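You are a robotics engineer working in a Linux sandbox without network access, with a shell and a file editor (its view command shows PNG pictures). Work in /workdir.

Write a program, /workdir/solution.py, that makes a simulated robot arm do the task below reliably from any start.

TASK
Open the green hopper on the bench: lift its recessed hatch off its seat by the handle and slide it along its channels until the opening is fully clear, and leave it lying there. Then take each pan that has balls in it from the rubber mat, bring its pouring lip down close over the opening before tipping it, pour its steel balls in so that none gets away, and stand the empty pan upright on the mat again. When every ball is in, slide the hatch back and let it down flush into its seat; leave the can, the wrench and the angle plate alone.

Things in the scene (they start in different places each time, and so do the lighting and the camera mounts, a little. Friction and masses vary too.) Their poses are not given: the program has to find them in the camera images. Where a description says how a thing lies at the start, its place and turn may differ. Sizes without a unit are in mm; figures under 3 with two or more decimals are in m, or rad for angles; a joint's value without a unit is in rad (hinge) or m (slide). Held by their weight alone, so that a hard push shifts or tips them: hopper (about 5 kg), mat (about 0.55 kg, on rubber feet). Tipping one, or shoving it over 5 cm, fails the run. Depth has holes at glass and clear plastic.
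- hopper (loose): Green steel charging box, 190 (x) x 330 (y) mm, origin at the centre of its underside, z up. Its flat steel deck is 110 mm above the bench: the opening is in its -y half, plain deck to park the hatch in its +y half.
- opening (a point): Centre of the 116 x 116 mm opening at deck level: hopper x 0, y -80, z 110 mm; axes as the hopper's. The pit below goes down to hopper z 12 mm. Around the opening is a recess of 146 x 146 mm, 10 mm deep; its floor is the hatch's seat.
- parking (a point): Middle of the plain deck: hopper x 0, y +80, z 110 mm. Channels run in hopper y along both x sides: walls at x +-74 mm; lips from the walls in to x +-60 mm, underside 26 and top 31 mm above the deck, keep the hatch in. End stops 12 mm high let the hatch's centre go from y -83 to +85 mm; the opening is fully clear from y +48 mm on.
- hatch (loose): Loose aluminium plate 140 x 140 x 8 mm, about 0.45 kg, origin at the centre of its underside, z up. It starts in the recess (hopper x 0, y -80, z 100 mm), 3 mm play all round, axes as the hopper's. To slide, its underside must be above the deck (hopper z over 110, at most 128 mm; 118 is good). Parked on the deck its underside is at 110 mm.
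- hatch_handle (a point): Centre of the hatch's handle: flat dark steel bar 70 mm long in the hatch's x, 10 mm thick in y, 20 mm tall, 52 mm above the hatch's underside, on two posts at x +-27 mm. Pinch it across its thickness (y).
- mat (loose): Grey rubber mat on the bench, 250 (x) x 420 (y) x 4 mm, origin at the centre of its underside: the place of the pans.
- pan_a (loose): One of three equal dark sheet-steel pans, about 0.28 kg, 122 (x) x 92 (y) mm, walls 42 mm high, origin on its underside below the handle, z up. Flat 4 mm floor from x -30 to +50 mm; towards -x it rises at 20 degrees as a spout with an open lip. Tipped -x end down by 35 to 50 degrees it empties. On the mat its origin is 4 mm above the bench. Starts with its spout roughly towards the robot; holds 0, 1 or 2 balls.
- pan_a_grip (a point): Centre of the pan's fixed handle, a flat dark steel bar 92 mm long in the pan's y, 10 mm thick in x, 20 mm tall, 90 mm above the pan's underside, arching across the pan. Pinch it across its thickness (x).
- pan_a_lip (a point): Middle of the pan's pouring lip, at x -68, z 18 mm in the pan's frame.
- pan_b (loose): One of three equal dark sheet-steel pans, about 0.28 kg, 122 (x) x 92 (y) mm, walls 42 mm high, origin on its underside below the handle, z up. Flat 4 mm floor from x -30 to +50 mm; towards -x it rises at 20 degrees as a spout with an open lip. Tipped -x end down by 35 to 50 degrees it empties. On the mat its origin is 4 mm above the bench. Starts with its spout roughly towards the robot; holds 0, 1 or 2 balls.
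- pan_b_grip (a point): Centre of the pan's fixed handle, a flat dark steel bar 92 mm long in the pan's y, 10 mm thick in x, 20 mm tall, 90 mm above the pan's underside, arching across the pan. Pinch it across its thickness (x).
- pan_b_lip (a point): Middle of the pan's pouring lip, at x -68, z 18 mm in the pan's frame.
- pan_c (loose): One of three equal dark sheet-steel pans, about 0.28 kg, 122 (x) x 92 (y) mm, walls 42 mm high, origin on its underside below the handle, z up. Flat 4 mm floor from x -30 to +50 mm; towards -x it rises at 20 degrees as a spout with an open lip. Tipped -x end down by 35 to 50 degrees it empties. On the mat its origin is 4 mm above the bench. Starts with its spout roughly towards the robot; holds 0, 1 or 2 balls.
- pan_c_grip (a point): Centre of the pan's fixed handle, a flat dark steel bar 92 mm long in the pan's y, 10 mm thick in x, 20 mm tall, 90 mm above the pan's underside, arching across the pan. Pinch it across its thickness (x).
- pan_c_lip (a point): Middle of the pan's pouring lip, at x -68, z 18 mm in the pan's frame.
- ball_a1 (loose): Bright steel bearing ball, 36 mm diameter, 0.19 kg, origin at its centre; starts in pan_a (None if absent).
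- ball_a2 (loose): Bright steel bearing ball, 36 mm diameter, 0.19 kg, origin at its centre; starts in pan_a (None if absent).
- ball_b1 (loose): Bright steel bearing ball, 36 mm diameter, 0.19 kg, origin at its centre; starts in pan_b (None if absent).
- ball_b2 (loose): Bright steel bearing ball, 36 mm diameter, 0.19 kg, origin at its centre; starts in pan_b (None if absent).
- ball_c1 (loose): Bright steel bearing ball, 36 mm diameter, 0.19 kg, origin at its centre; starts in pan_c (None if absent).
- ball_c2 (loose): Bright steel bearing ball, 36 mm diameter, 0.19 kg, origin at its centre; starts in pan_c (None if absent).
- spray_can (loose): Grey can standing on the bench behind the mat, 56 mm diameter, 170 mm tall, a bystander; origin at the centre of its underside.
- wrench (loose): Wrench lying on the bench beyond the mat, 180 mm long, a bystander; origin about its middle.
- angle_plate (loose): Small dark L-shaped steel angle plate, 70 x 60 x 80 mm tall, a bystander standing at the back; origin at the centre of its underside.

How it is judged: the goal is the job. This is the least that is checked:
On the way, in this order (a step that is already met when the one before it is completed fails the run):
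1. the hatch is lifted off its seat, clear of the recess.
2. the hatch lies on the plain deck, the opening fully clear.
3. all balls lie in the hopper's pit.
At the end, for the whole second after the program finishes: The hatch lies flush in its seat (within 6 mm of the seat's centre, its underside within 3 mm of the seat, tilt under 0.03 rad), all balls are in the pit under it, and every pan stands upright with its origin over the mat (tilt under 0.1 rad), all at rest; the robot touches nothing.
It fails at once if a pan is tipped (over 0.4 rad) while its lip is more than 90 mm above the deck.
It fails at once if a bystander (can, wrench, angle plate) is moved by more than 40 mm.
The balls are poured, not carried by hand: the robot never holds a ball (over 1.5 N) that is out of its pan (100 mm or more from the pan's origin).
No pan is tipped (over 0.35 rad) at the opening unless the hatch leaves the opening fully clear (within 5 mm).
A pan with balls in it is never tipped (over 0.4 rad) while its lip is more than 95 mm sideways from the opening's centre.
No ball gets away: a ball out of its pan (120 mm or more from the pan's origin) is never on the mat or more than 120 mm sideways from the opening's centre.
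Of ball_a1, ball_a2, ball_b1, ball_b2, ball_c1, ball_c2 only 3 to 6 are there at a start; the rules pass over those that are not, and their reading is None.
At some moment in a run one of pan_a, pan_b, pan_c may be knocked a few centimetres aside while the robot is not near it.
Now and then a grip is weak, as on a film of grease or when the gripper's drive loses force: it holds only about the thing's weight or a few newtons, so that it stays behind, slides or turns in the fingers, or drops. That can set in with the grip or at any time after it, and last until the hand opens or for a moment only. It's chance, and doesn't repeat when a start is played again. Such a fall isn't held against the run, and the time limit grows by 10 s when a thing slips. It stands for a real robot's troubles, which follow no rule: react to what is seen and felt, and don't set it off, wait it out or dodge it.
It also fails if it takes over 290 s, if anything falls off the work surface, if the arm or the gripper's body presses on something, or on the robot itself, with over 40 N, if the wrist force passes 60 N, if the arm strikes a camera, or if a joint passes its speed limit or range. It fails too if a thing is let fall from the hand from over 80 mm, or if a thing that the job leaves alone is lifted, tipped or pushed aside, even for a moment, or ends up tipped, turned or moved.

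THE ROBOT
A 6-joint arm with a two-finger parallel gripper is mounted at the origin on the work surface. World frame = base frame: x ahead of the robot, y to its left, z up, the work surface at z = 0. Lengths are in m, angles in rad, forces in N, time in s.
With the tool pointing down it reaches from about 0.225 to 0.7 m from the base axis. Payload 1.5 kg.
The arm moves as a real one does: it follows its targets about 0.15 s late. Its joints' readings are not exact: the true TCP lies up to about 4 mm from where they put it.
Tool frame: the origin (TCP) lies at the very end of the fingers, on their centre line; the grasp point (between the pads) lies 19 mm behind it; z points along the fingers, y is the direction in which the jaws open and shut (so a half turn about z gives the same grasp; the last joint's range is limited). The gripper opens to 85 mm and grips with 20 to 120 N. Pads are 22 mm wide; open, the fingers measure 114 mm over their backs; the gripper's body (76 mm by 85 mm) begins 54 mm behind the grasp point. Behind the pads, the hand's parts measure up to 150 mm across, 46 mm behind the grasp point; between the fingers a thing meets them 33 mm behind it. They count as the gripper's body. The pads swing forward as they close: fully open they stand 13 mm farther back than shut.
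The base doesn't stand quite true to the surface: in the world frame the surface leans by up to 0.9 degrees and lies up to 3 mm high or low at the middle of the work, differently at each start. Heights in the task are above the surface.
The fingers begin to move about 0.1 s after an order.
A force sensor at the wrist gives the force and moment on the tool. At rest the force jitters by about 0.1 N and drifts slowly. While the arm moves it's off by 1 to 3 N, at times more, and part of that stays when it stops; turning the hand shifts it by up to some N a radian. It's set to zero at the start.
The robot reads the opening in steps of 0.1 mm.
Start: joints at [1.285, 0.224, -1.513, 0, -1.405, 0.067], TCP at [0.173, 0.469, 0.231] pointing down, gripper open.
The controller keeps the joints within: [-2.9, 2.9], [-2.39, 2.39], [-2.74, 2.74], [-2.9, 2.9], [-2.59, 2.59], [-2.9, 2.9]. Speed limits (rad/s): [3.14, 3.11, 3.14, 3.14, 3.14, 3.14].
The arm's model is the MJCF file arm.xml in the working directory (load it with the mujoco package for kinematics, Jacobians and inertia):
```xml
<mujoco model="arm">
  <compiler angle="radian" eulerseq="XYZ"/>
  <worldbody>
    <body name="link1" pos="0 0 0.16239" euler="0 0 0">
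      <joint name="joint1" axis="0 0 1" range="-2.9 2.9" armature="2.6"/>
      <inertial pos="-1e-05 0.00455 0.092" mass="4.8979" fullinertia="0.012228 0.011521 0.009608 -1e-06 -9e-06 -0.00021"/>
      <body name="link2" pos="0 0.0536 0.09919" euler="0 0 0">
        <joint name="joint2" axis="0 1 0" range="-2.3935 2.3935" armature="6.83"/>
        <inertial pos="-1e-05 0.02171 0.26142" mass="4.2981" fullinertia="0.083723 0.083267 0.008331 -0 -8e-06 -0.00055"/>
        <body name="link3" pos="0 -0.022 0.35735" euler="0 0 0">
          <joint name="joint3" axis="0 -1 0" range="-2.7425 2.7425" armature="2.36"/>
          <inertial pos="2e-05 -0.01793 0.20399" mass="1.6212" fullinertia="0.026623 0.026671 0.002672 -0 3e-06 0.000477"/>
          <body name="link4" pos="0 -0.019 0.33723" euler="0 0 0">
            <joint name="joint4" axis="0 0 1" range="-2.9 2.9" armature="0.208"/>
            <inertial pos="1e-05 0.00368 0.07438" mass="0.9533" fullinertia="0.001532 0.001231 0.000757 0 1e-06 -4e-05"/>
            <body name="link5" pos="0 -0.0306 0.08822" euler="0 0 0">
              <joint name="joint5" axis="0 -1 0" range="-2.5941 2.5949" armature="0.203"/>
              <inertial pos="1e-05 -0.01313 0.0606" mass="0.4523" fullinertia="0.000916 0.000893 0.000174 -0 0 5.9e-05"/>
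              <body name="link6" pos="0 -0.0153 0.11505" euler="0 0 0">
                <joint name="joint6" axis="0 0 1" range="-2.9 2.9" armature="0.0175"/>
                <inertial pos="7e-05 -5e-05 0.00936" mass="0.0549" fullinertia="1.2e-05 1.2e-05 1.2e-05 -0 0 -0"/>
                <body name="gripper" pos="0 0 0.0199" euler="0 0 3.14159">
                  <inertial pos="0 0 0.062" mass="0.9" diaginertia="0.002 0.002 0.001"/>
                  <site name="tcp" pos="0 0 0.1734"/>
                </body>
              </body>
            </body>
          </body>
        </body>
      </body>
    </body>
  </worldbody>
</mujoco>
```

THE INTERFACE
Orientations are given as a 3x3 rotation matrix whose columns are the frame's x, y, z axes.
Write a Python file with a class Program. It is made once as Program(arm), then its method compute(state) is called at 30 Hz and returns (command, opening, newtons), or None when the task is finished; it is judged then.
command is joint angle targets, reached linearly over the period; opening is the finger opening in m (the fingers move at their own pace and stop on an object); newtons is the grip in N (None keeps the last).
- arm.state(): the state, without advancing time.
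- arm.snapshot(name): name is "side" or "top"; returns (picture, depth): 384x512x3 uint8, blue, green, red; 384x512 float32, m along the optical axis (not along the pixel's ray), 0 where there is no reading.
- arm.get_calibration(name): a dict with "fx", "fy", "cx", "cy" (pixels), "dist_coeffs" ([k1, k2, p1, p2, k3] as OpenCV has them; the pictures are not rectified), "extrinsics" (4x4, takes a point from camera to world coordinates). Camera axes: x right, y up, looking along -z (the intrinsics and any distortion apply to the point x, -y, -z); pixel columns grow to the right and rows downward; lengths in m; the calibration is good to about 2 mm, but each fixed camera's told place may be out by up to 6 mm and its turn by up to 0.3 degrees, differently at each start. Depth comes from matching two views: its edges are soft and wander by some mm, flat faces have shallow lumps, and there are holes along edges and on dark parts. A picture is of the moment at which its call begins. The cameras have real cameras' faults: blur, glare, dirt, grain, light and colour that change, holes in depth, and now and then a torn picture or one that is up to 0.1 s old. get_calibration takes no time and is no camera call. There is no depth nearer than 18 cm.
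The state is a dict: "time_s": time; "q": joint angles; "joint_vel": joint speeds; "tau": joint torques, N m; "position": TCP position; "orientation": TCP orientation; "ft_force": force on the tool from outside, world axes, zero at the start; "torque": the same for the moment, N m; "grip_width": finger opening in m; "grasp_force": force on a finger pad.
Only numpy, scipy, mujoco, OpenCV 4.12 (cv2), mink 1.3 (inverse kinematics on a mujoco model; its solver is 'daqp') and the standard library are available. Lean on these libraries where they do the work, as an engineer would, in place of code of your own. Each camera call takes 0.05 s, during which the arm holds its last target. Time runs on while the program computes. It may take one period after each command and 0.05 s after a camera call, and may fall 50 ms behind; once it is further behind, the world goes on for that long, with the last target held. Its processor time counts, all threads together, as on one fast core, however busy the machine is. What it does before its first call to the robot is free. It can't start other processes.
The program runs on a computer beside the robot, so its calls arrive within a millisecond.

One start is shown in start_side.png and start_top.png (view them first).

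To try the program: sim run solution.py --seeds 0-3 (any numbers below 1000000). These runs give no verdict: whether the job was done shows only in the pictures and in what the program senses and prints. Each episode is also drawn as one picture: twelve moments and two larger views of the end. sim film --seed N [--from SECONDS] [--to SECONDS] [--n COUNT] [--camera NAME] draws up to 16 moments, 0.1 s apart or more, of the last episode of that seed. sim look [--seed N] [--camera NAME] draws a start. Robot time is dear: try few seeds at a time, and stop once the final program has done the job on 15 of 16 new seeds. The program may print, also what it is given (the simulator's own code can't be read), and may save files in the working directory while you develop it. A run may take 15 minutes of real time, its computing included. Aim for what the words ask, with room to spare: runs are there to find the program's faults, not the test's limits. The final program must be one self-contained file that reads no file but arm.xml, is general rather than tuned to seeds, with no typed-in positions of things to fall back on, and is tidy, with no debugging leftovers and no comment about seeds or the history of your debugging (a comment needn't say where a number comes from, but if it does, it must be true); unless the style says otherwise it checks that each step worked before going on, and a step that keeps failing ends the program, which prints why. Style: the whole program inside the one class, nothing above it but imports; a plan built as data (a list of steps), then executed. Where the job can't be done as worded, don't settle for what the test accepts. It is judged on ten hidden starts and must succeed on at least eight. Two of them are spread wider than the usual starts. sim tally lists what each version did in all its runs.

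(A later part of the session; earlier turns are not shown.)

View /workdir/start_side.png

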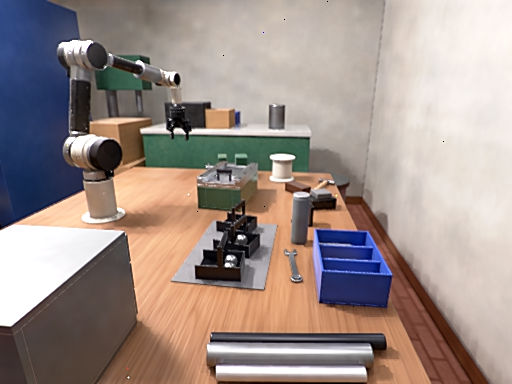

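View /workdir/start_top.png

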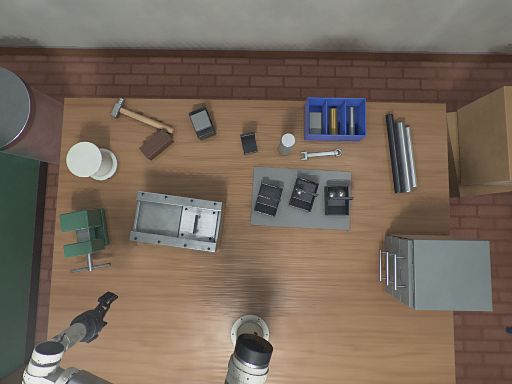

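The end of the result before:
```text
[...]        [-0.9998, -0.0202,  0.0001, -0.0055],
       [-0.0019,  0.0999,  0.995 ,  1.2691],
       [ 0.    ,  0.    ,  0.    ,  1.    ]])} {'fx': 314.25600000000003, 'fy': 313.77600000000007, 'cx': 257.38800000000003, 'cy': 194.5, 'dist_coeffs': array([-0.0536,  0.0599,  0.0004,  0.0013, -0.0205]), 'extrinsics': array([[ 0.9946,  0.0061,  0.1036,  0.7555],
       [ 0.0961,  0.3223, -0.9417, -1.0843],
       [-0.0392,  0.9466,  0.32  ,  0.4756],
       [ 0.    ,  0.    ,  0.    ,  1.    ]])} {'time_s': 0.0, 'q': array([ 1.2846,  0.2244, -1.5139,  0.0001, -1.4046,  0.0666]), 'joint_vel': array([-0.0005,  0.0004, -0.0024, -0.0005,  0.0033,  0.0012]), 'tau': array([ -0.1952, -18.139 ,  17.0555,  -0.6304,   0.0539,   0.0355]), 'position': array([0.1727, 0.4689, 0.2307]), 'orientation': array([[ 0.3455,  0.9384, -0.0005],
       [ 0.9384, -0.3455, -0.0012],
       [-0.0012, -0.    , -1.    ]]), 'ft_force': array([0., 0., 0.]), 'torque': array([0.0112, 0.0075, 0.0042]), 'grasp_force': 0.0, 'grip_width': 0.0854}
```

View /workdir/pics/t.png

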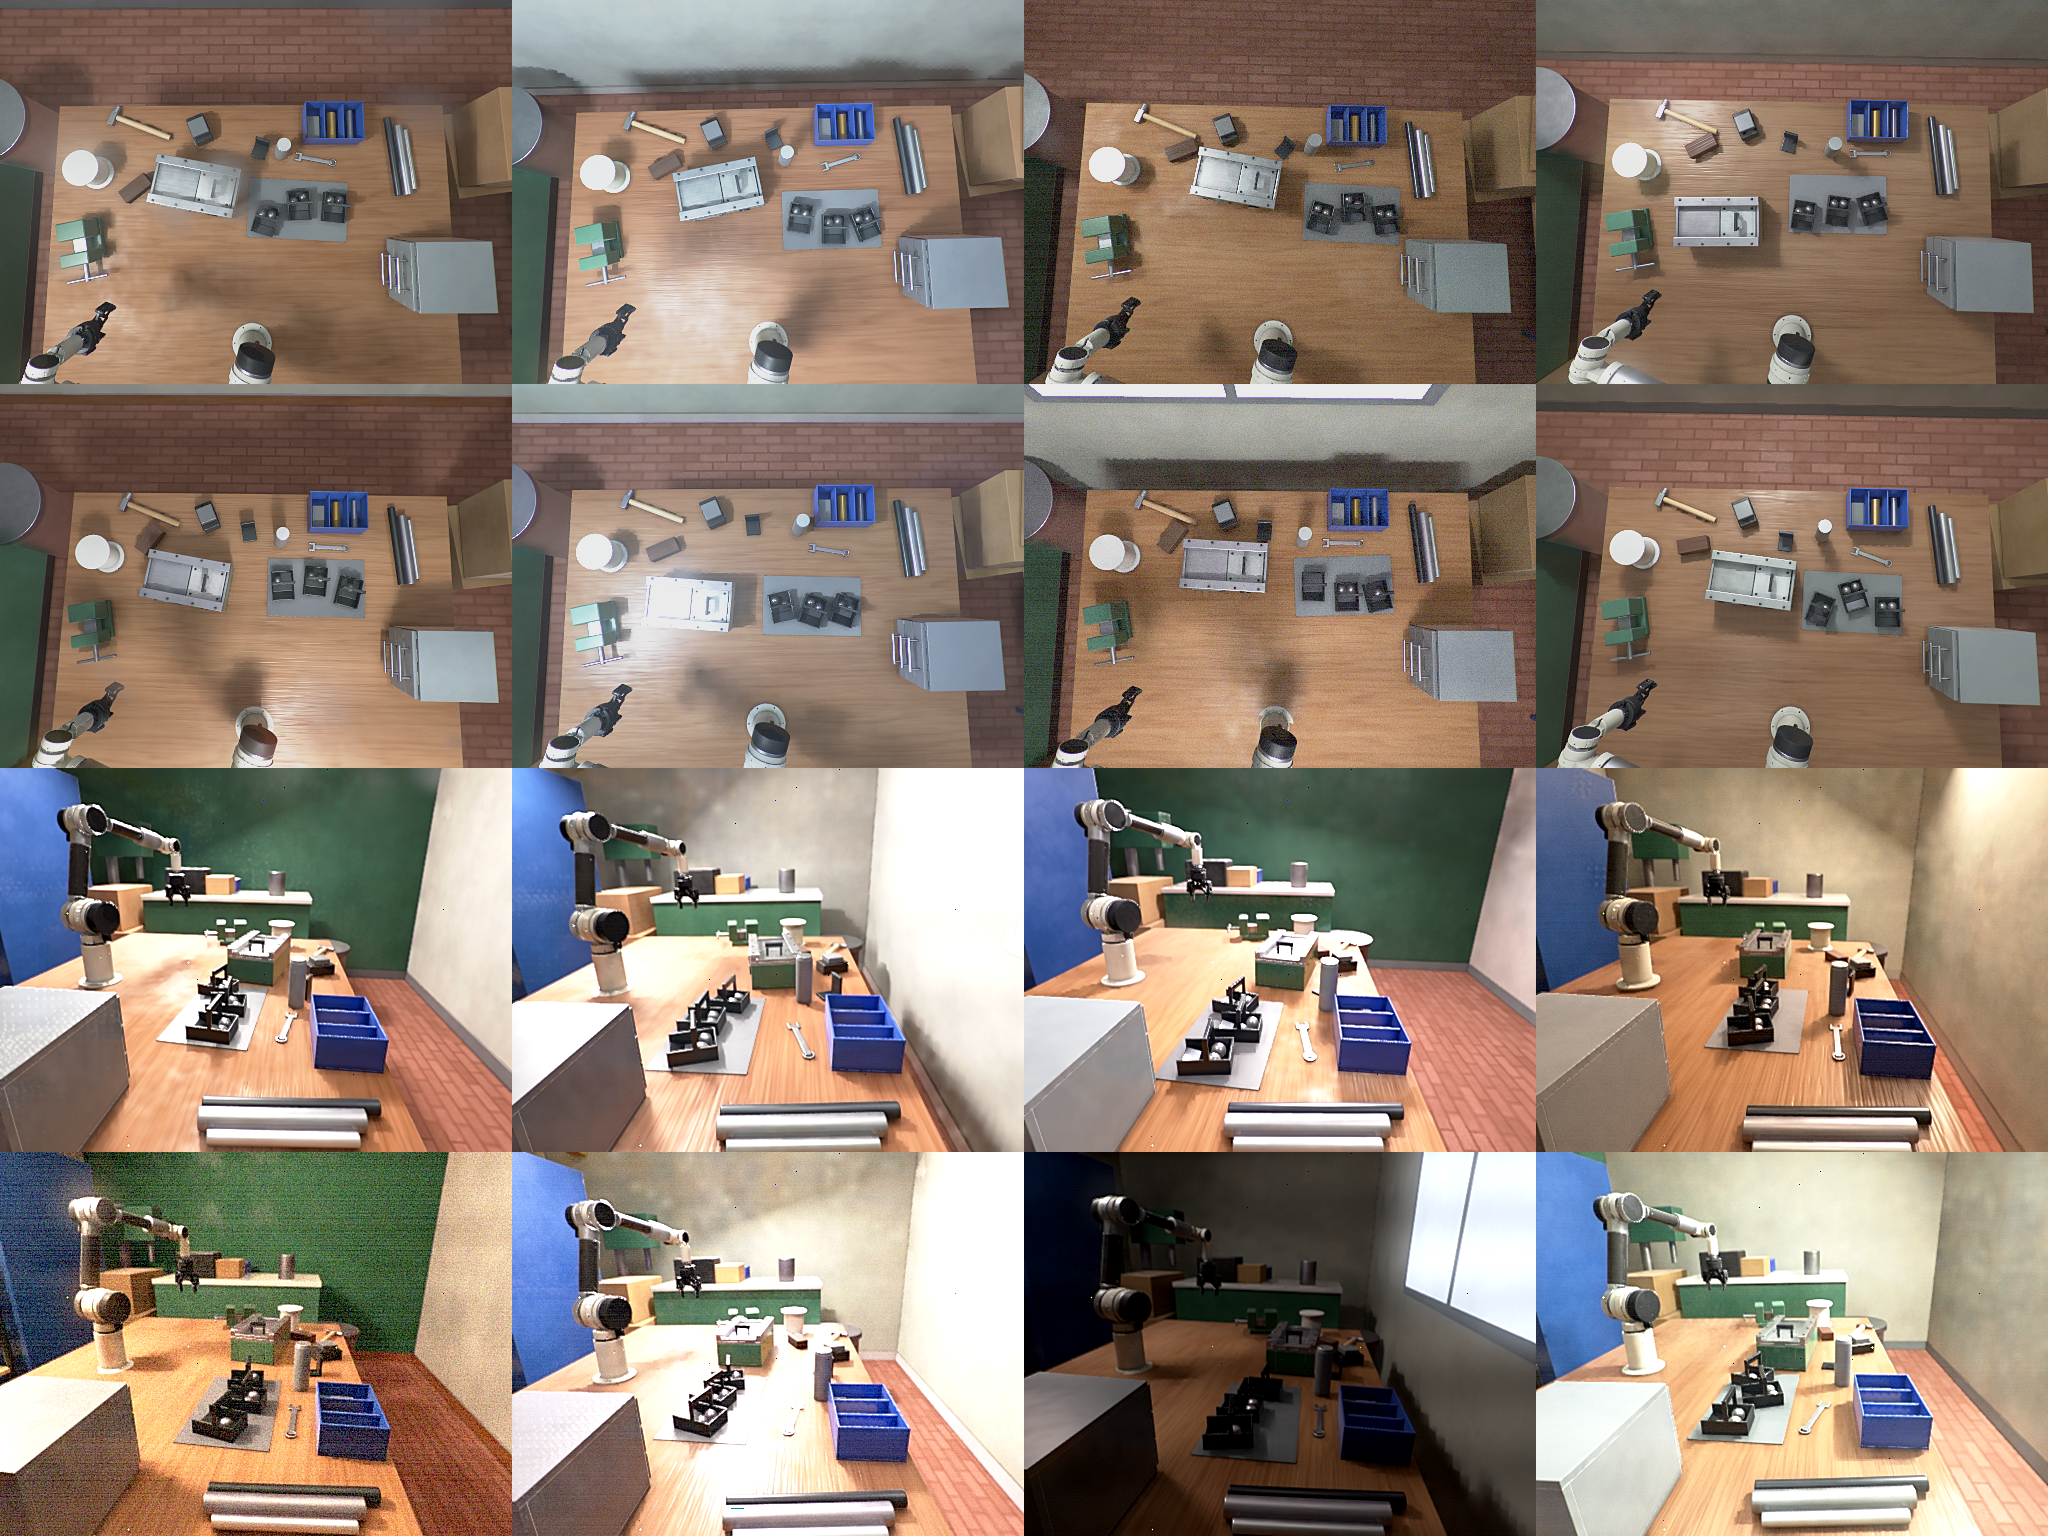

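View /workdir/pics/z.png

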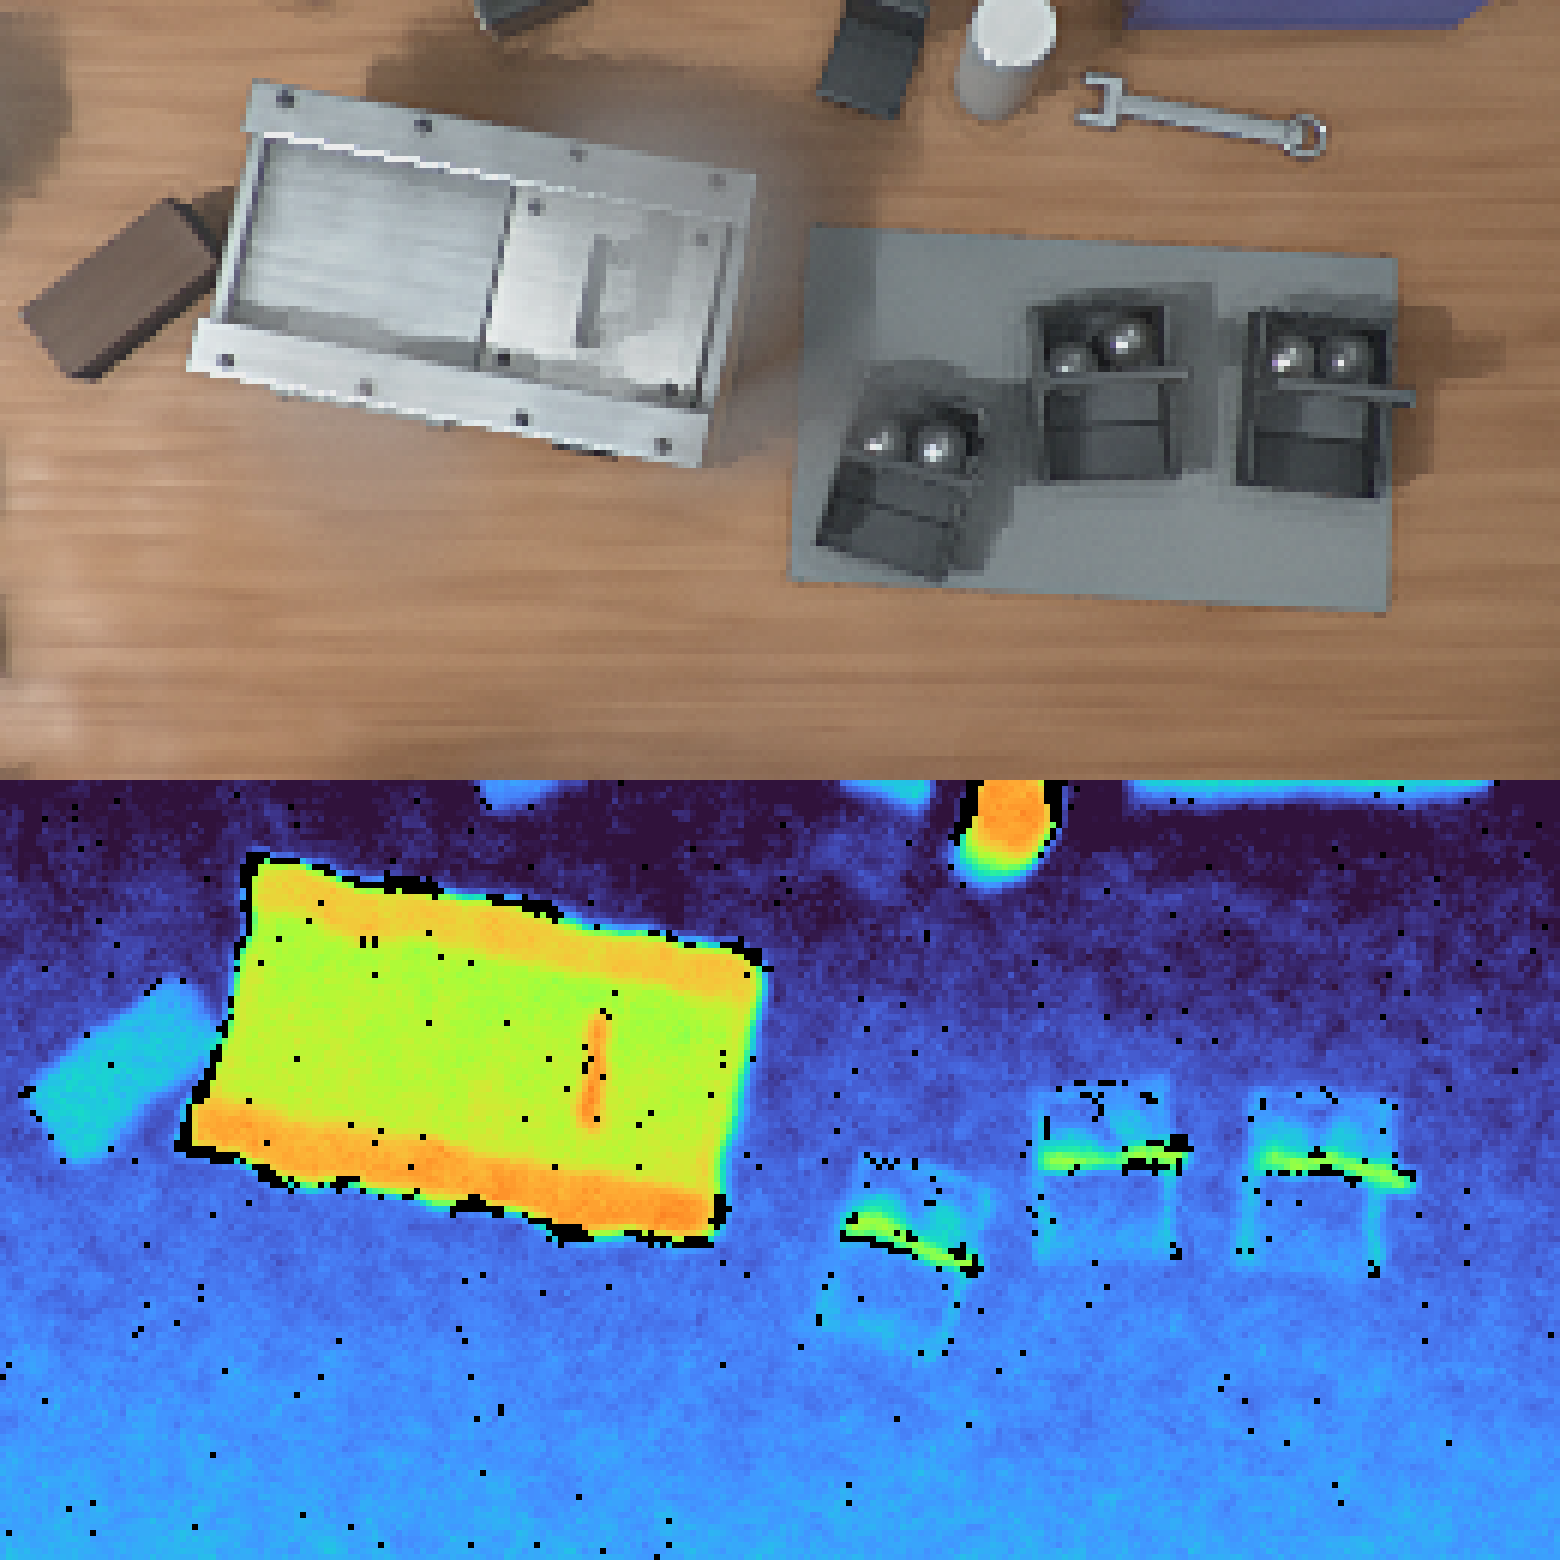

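```bash
cd /workdir; cat > v2.py <<'E'
import pickle,numpy as np,cv2,warnings
warnings.simplefilter('ignore')
np.set_printoptions(precision=4,suppress=True)
def cloud(d,n):
    c=d['cal_'+n];K=np.array([[c['fx'],0,c['cx']],[0,c['fy'],c['cy']],[0,0,1]])
    u,v=np.meshgrid(np.arange(512.),np.arange(384.))
    xy=cv2.undistortPoints(np.stack([u,v],-1).reshape(-1,1,2),K,c['dist_coeffs']).reshape(384,512,2)
    r=np.dstack([xy[...,0],-xy[...,1],-np.ones((384,512))])@c['extrinsics'][:3,:3].T
    Z=np.array([z for _,z in d[n]]);Z[Z==0]=np.nan
    z=np.nanmedian(Z,0)
    return c['extrinsics'][:3,3]+r*z[...,None],np.median([i for i,_ in d[n]],0).astype('u1'),Z
if __name__=='__main__':
  rows=[]
  for i in range(8):
    d=pickle.load(open(f'data/s{i}.pkl','rb'))
    for n in ('side','top'):
      P,im,Z=cloud(d,n)
      m=(abs(P[...,2])<.025)&(P[...,0]>.15)&(P[...,0]<.8)&(abs(P[...,1])<.55)
      p=P[m];A=np.c_[p[:,0]-.5,p[:,1],np.ones(len(p))];k=np.ones(len(p),bool)
      for _ in range(4):
        w=np.linalg.lstsq(A[k],p[k,2],rcond=None)[0];r=p[:,2]-A@w;k=abs(r)<2.5*r[k].std()
      print(i,n,w,r[k].std(),np.nanmedian(np.nanstd(Z,0)[m]))
    h=P[...,2]-(w[0]*(P[...,0]-.5)+w[1]*P[...,1]+w[2])
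    zz=cv2.applyColorMap(np.clip((np.nan_to_num(h)+.01)/.18*255,0,255).astype('u1'),cv2.COLORMAP_TURBO);zz[np.isnan(h)]=0
    c=lambda a:cv2.resize(a[140:260,120:385],None,fx=3.7,fy=3.7,interpolation=cv2.INTER_CUBIC)
    rows.append(np.hstack([c(im),c(zz)]))
  cv2.imwrite('pics/a.png',np.vstack(rows[:4]));cv2.imwrite('pics/b.png',np.vstack(rows[4:]))
  S=[]
  for i in (0,1,5,7):
    d=pickle.load(open(f'data/s{i}.pkl','rb'));P,im,Z=cloud(d,'side')
    S.append(cv2.resize(im[80:320,130:320],None,fx=4,fy=4,interpolation=cv2.INTER_CUBIC))
  cv2.imwrite('pics/c.png',np.vstack([np.hstack(S[:2]),np.hstack(S[2:])]))
E
python v2.py
```

View /workdir/pics/a.png

View /workdir/pics/b.png

View /workdir/pics/c.png

```text
0 side [-0.0031  0.0124  0.0058] 0.001946249173859011 0.0021554376
0 top [0.0015 0.0093 0.0074] 0.002399166978611661 0.002971272
1 side [-0.0153 -0.0025 -0.001 ] 0.0023668094472959317 0.0021314148
1 top [-0.0116  0.0036  0.001 ] 0.002395967731734102 0.0030848333
2 side [ 0.0068  0.0096 -0.002 ] 0.002386003907915935 0.0021485472
2 top [0.0068 0.0097 0.0046] 0.0023732455030811535 0.0030641442
3 side [ 0.0176  0.0002 -0.0122] 0.0018923801468201517 0.002102153
3 top [ 0.0153  0.0002 -0.0053] 0.0024766034459244206 0.0031430044
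4 side [-0.0103  0.0008  0.0057] 0.002431513664200206 0.0022799985
4 top [-0.0091 -0.0038 -0.005 ] 0.0025354486123094306 0.0031423455
5 side [0.0017 0.0157 0.0039] 0.0020293878901181143 0.0021784506
5 top [-0.0002  0.0127 -0.0032] 0.0024113930788167933 0.0030736958
6 side [-0.0027  0.0032  0.0038] 0.002371966788276584 0.002170221
6 top [-0.0071 -0.0028  0.003 ] 0.0023501203799603126 0.003043515
7 side [0.0074 0.0132 0.0007] 0.002099564941612036 0.0021489286
7 top [0.0118 0.0105 0.0006] 0.0024530796692168923 0.0030228938
```

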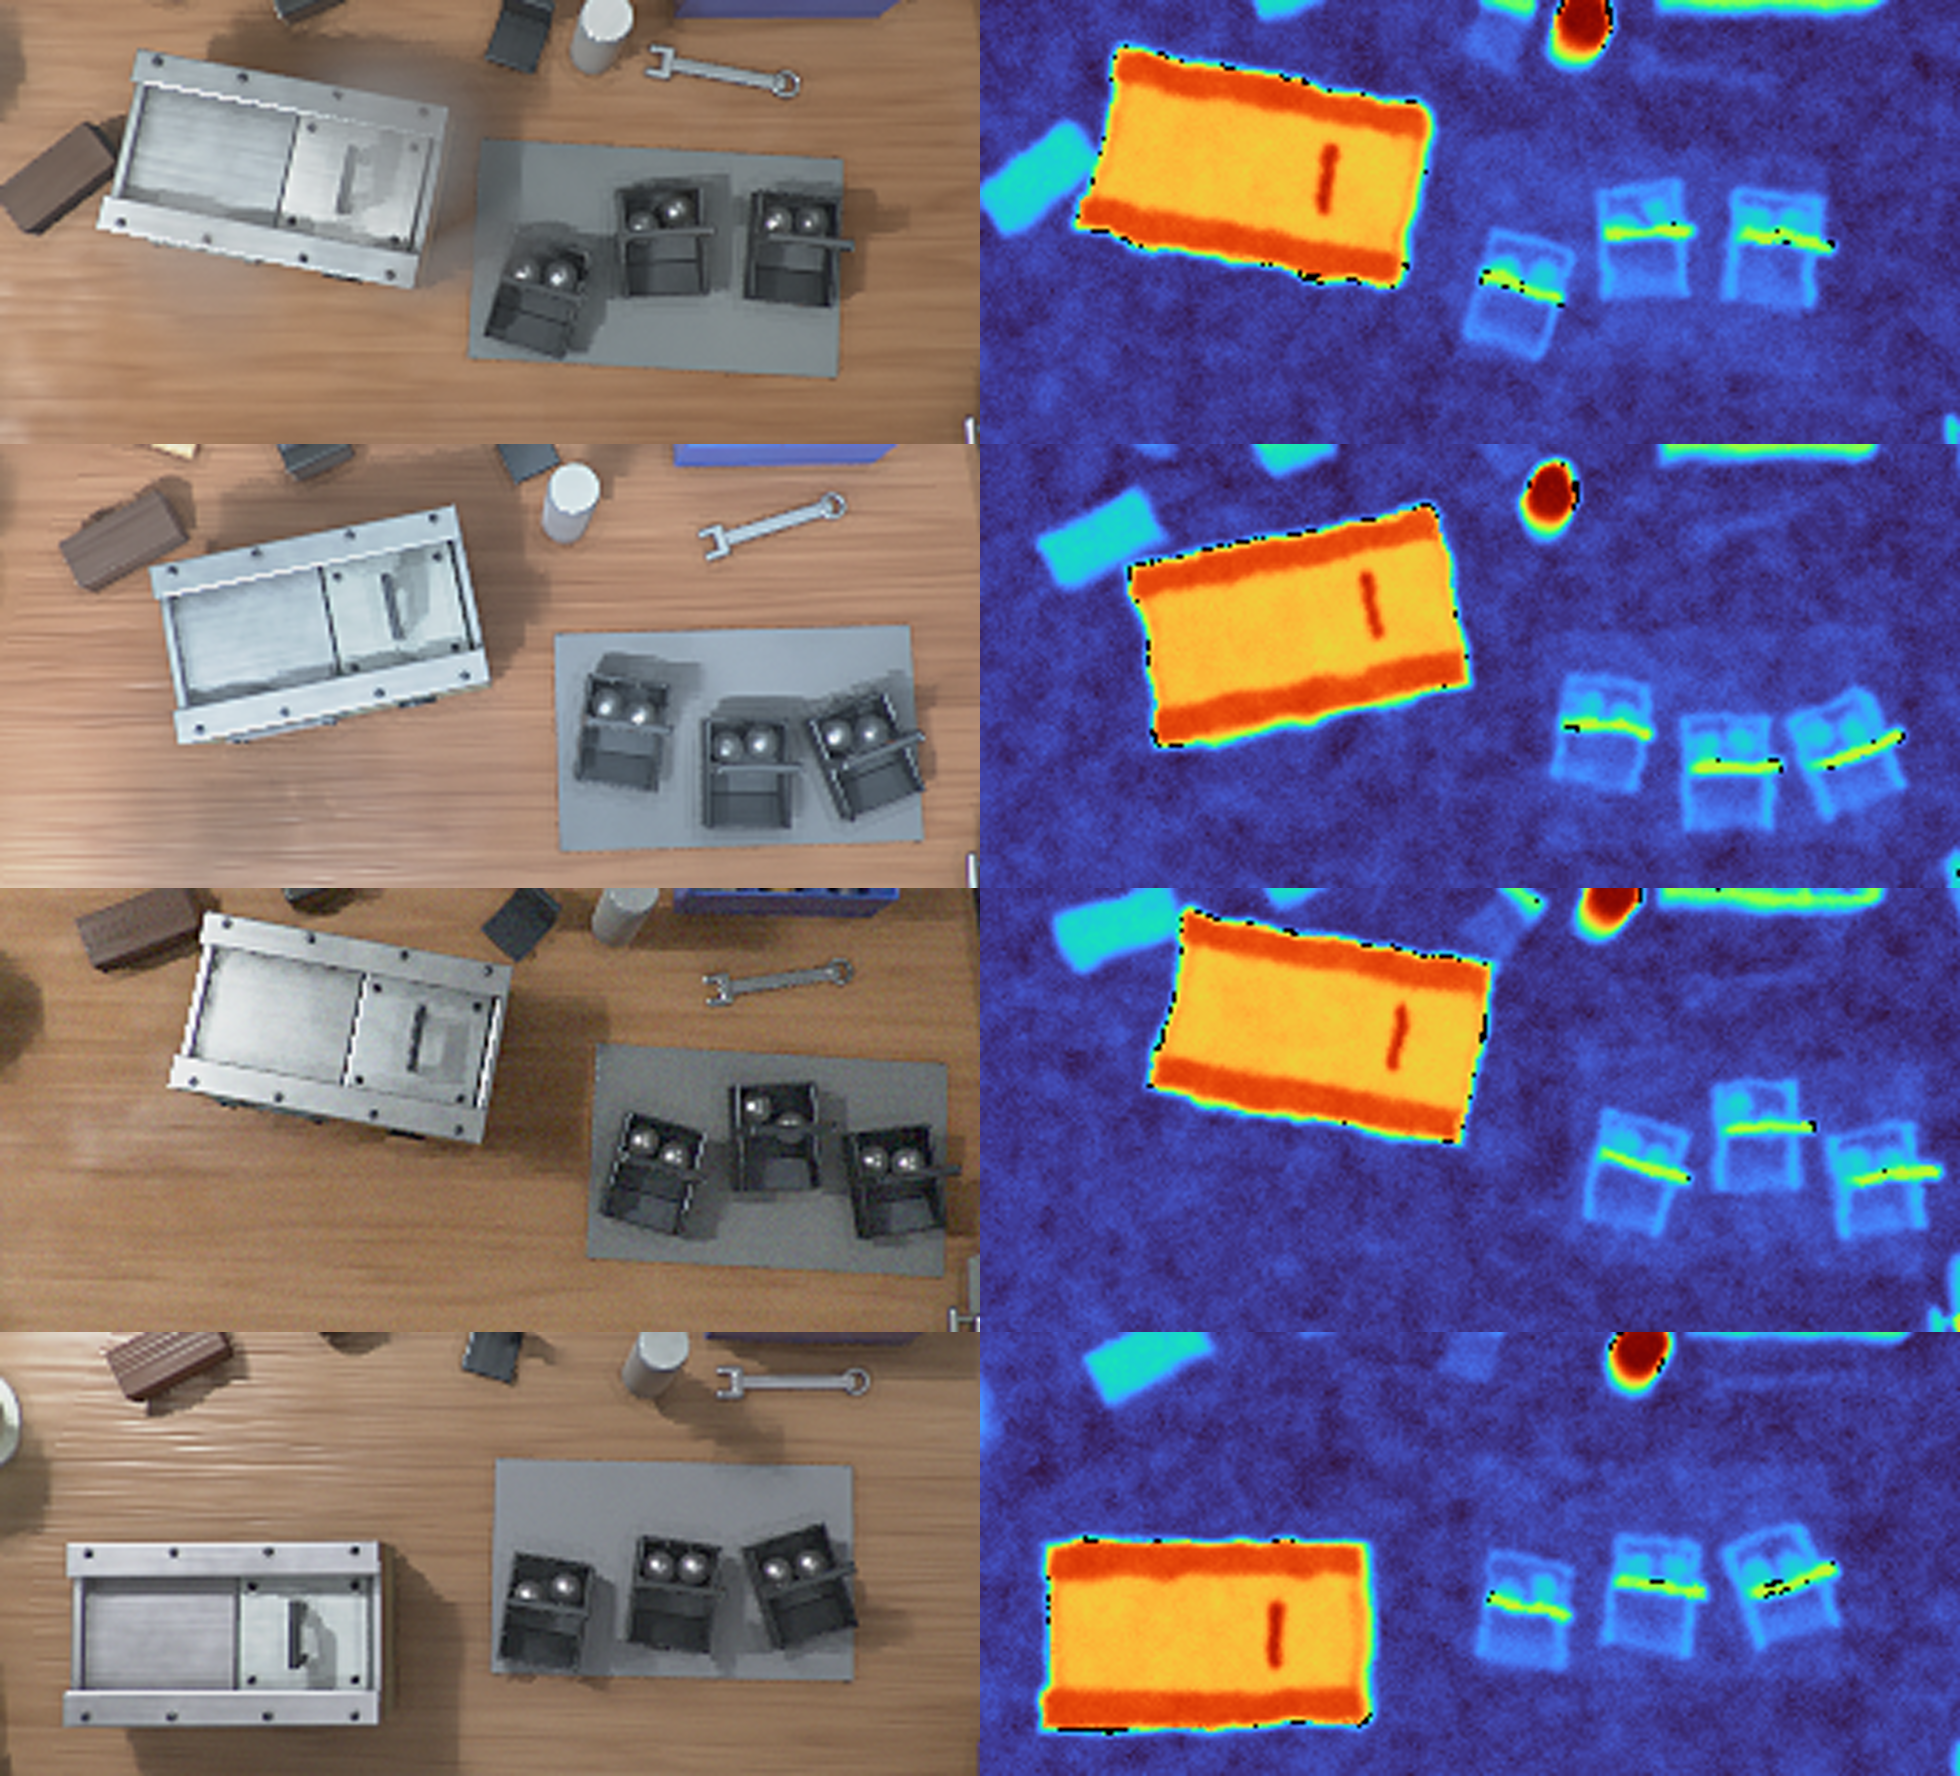

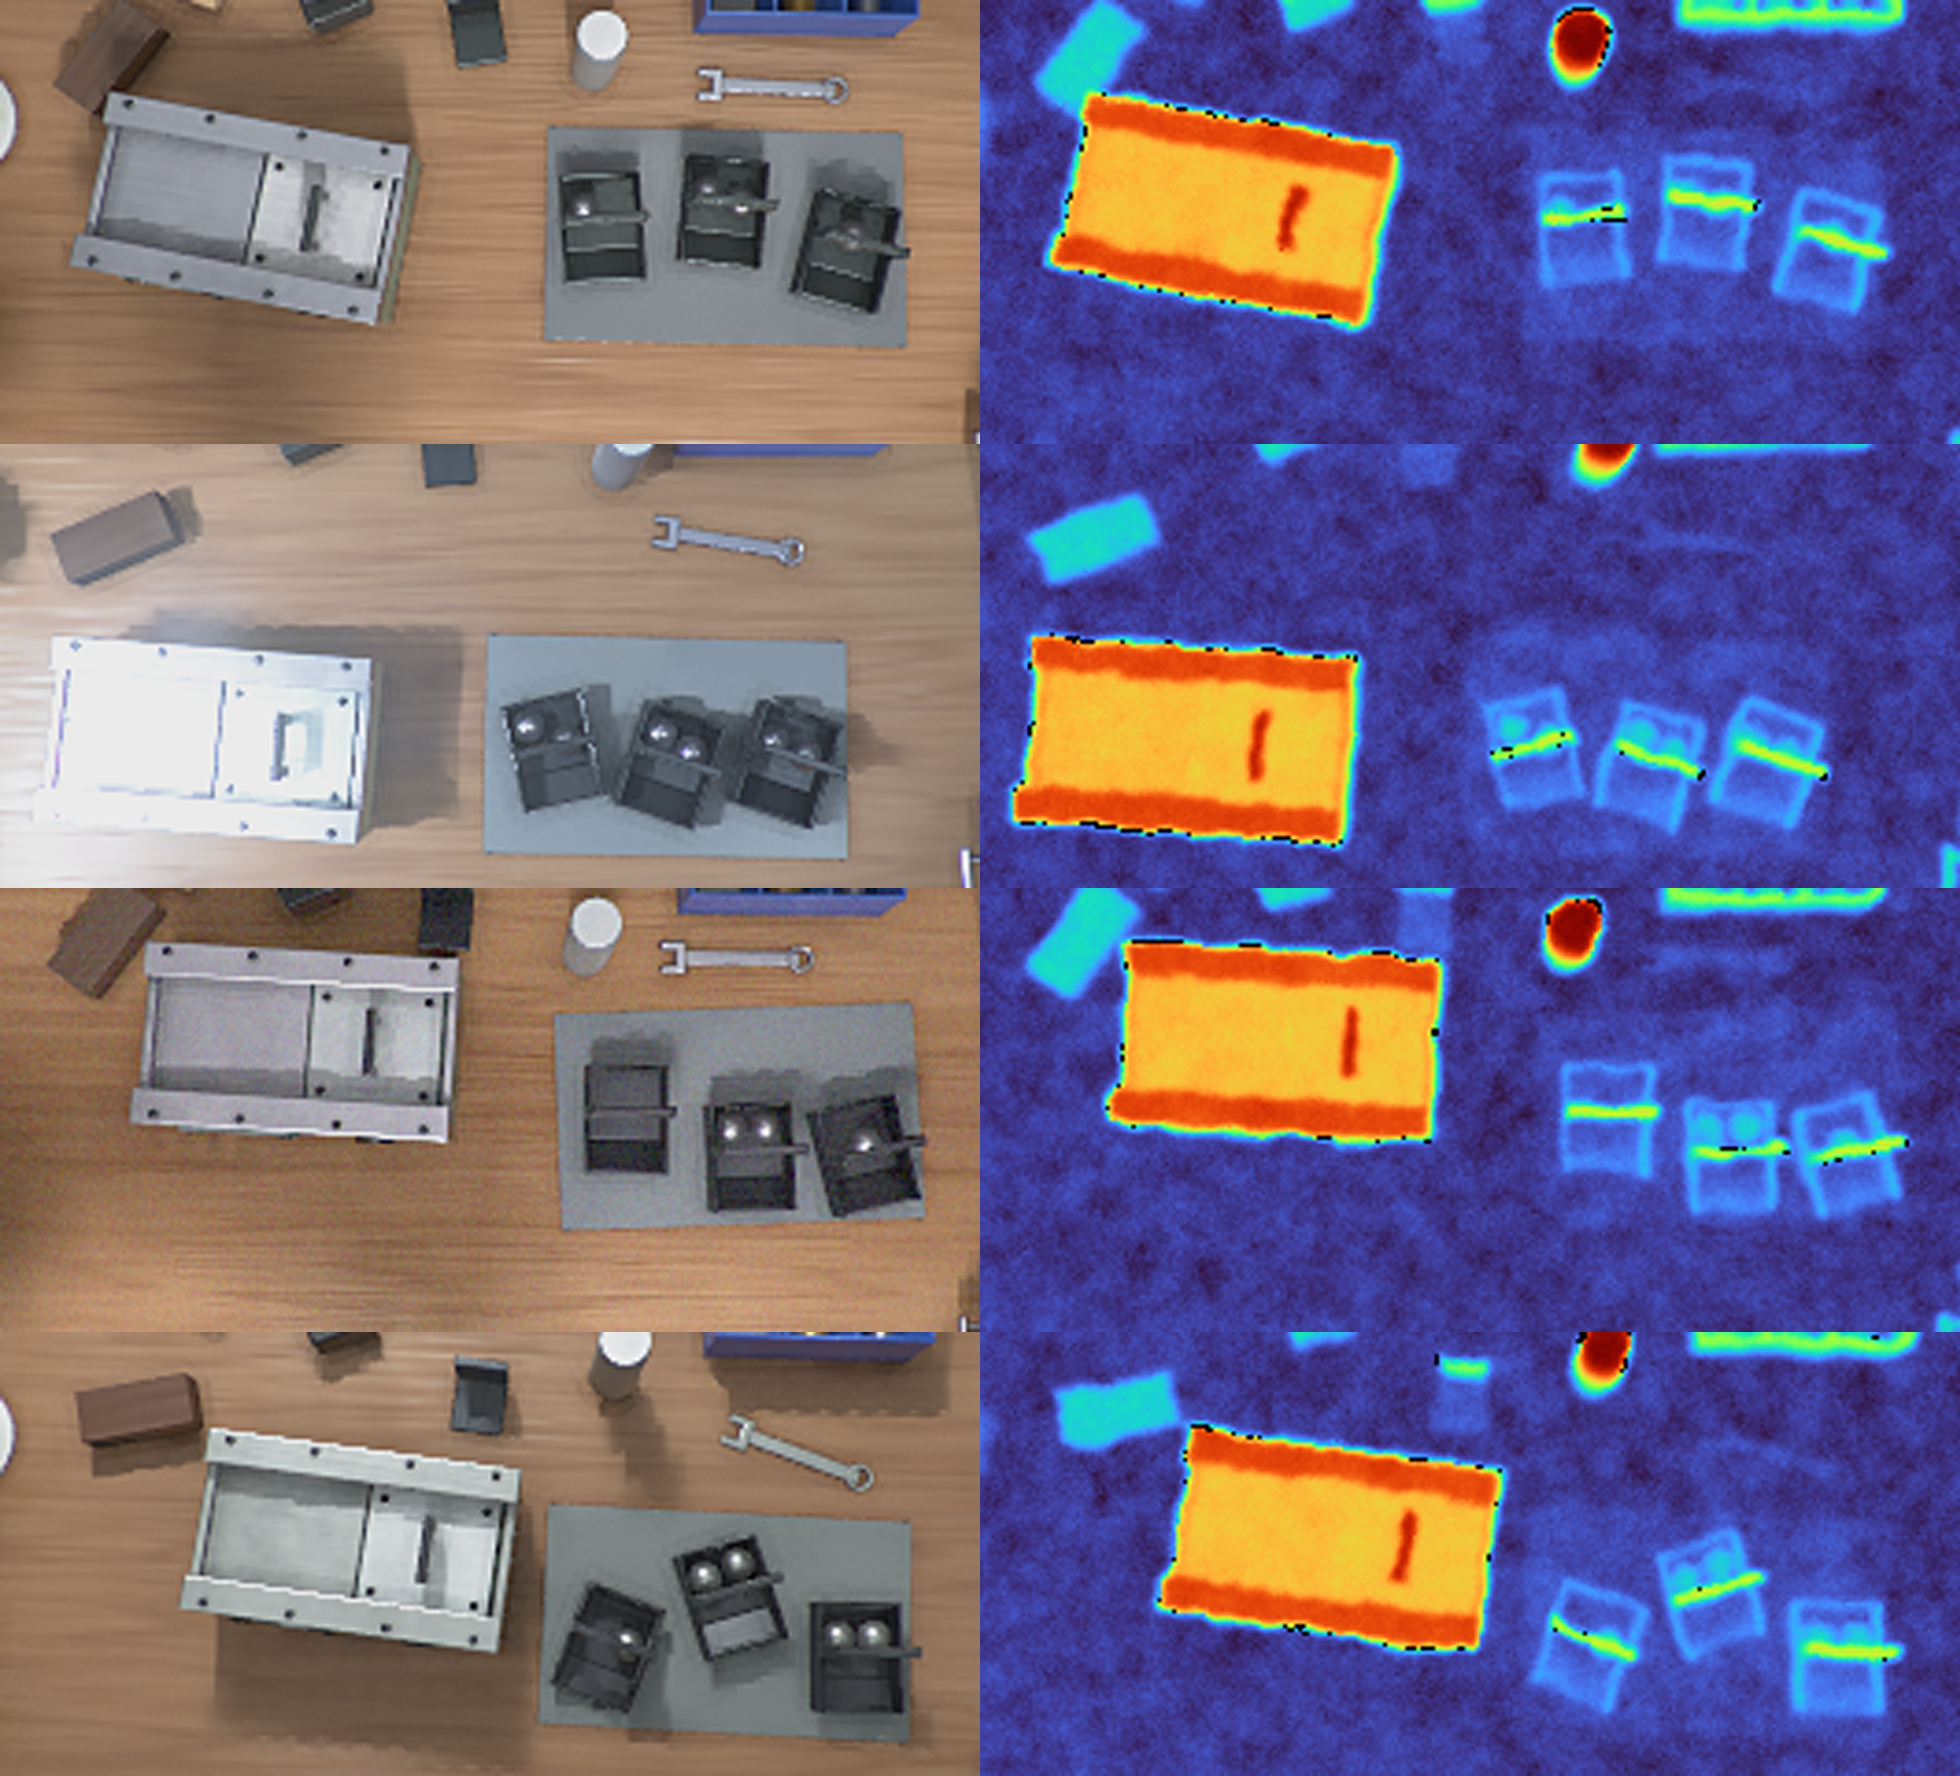

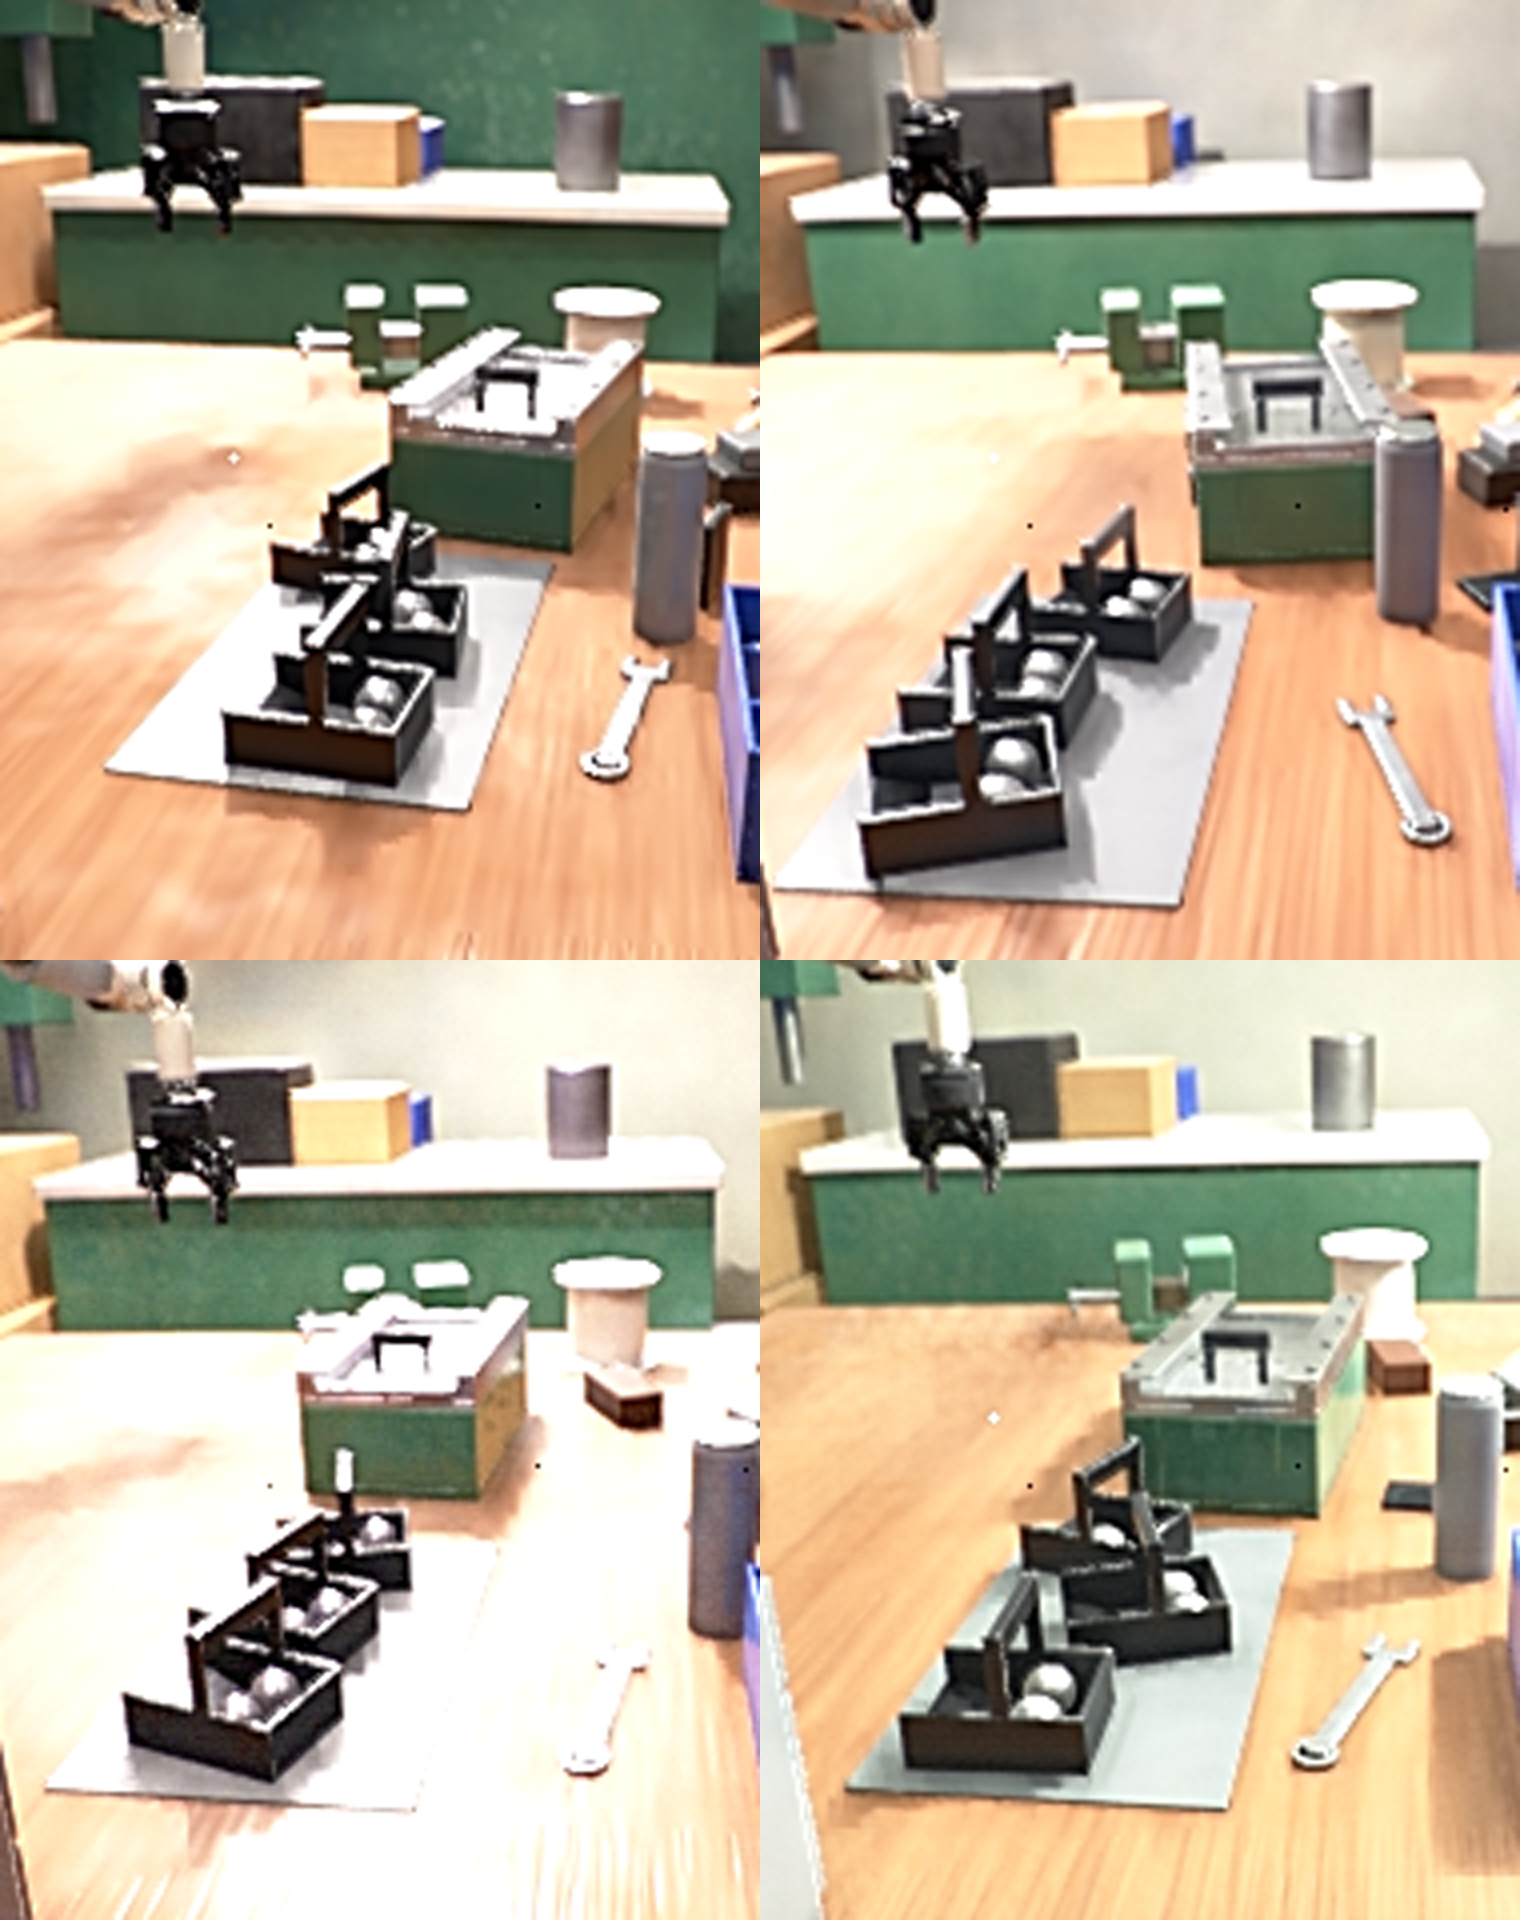

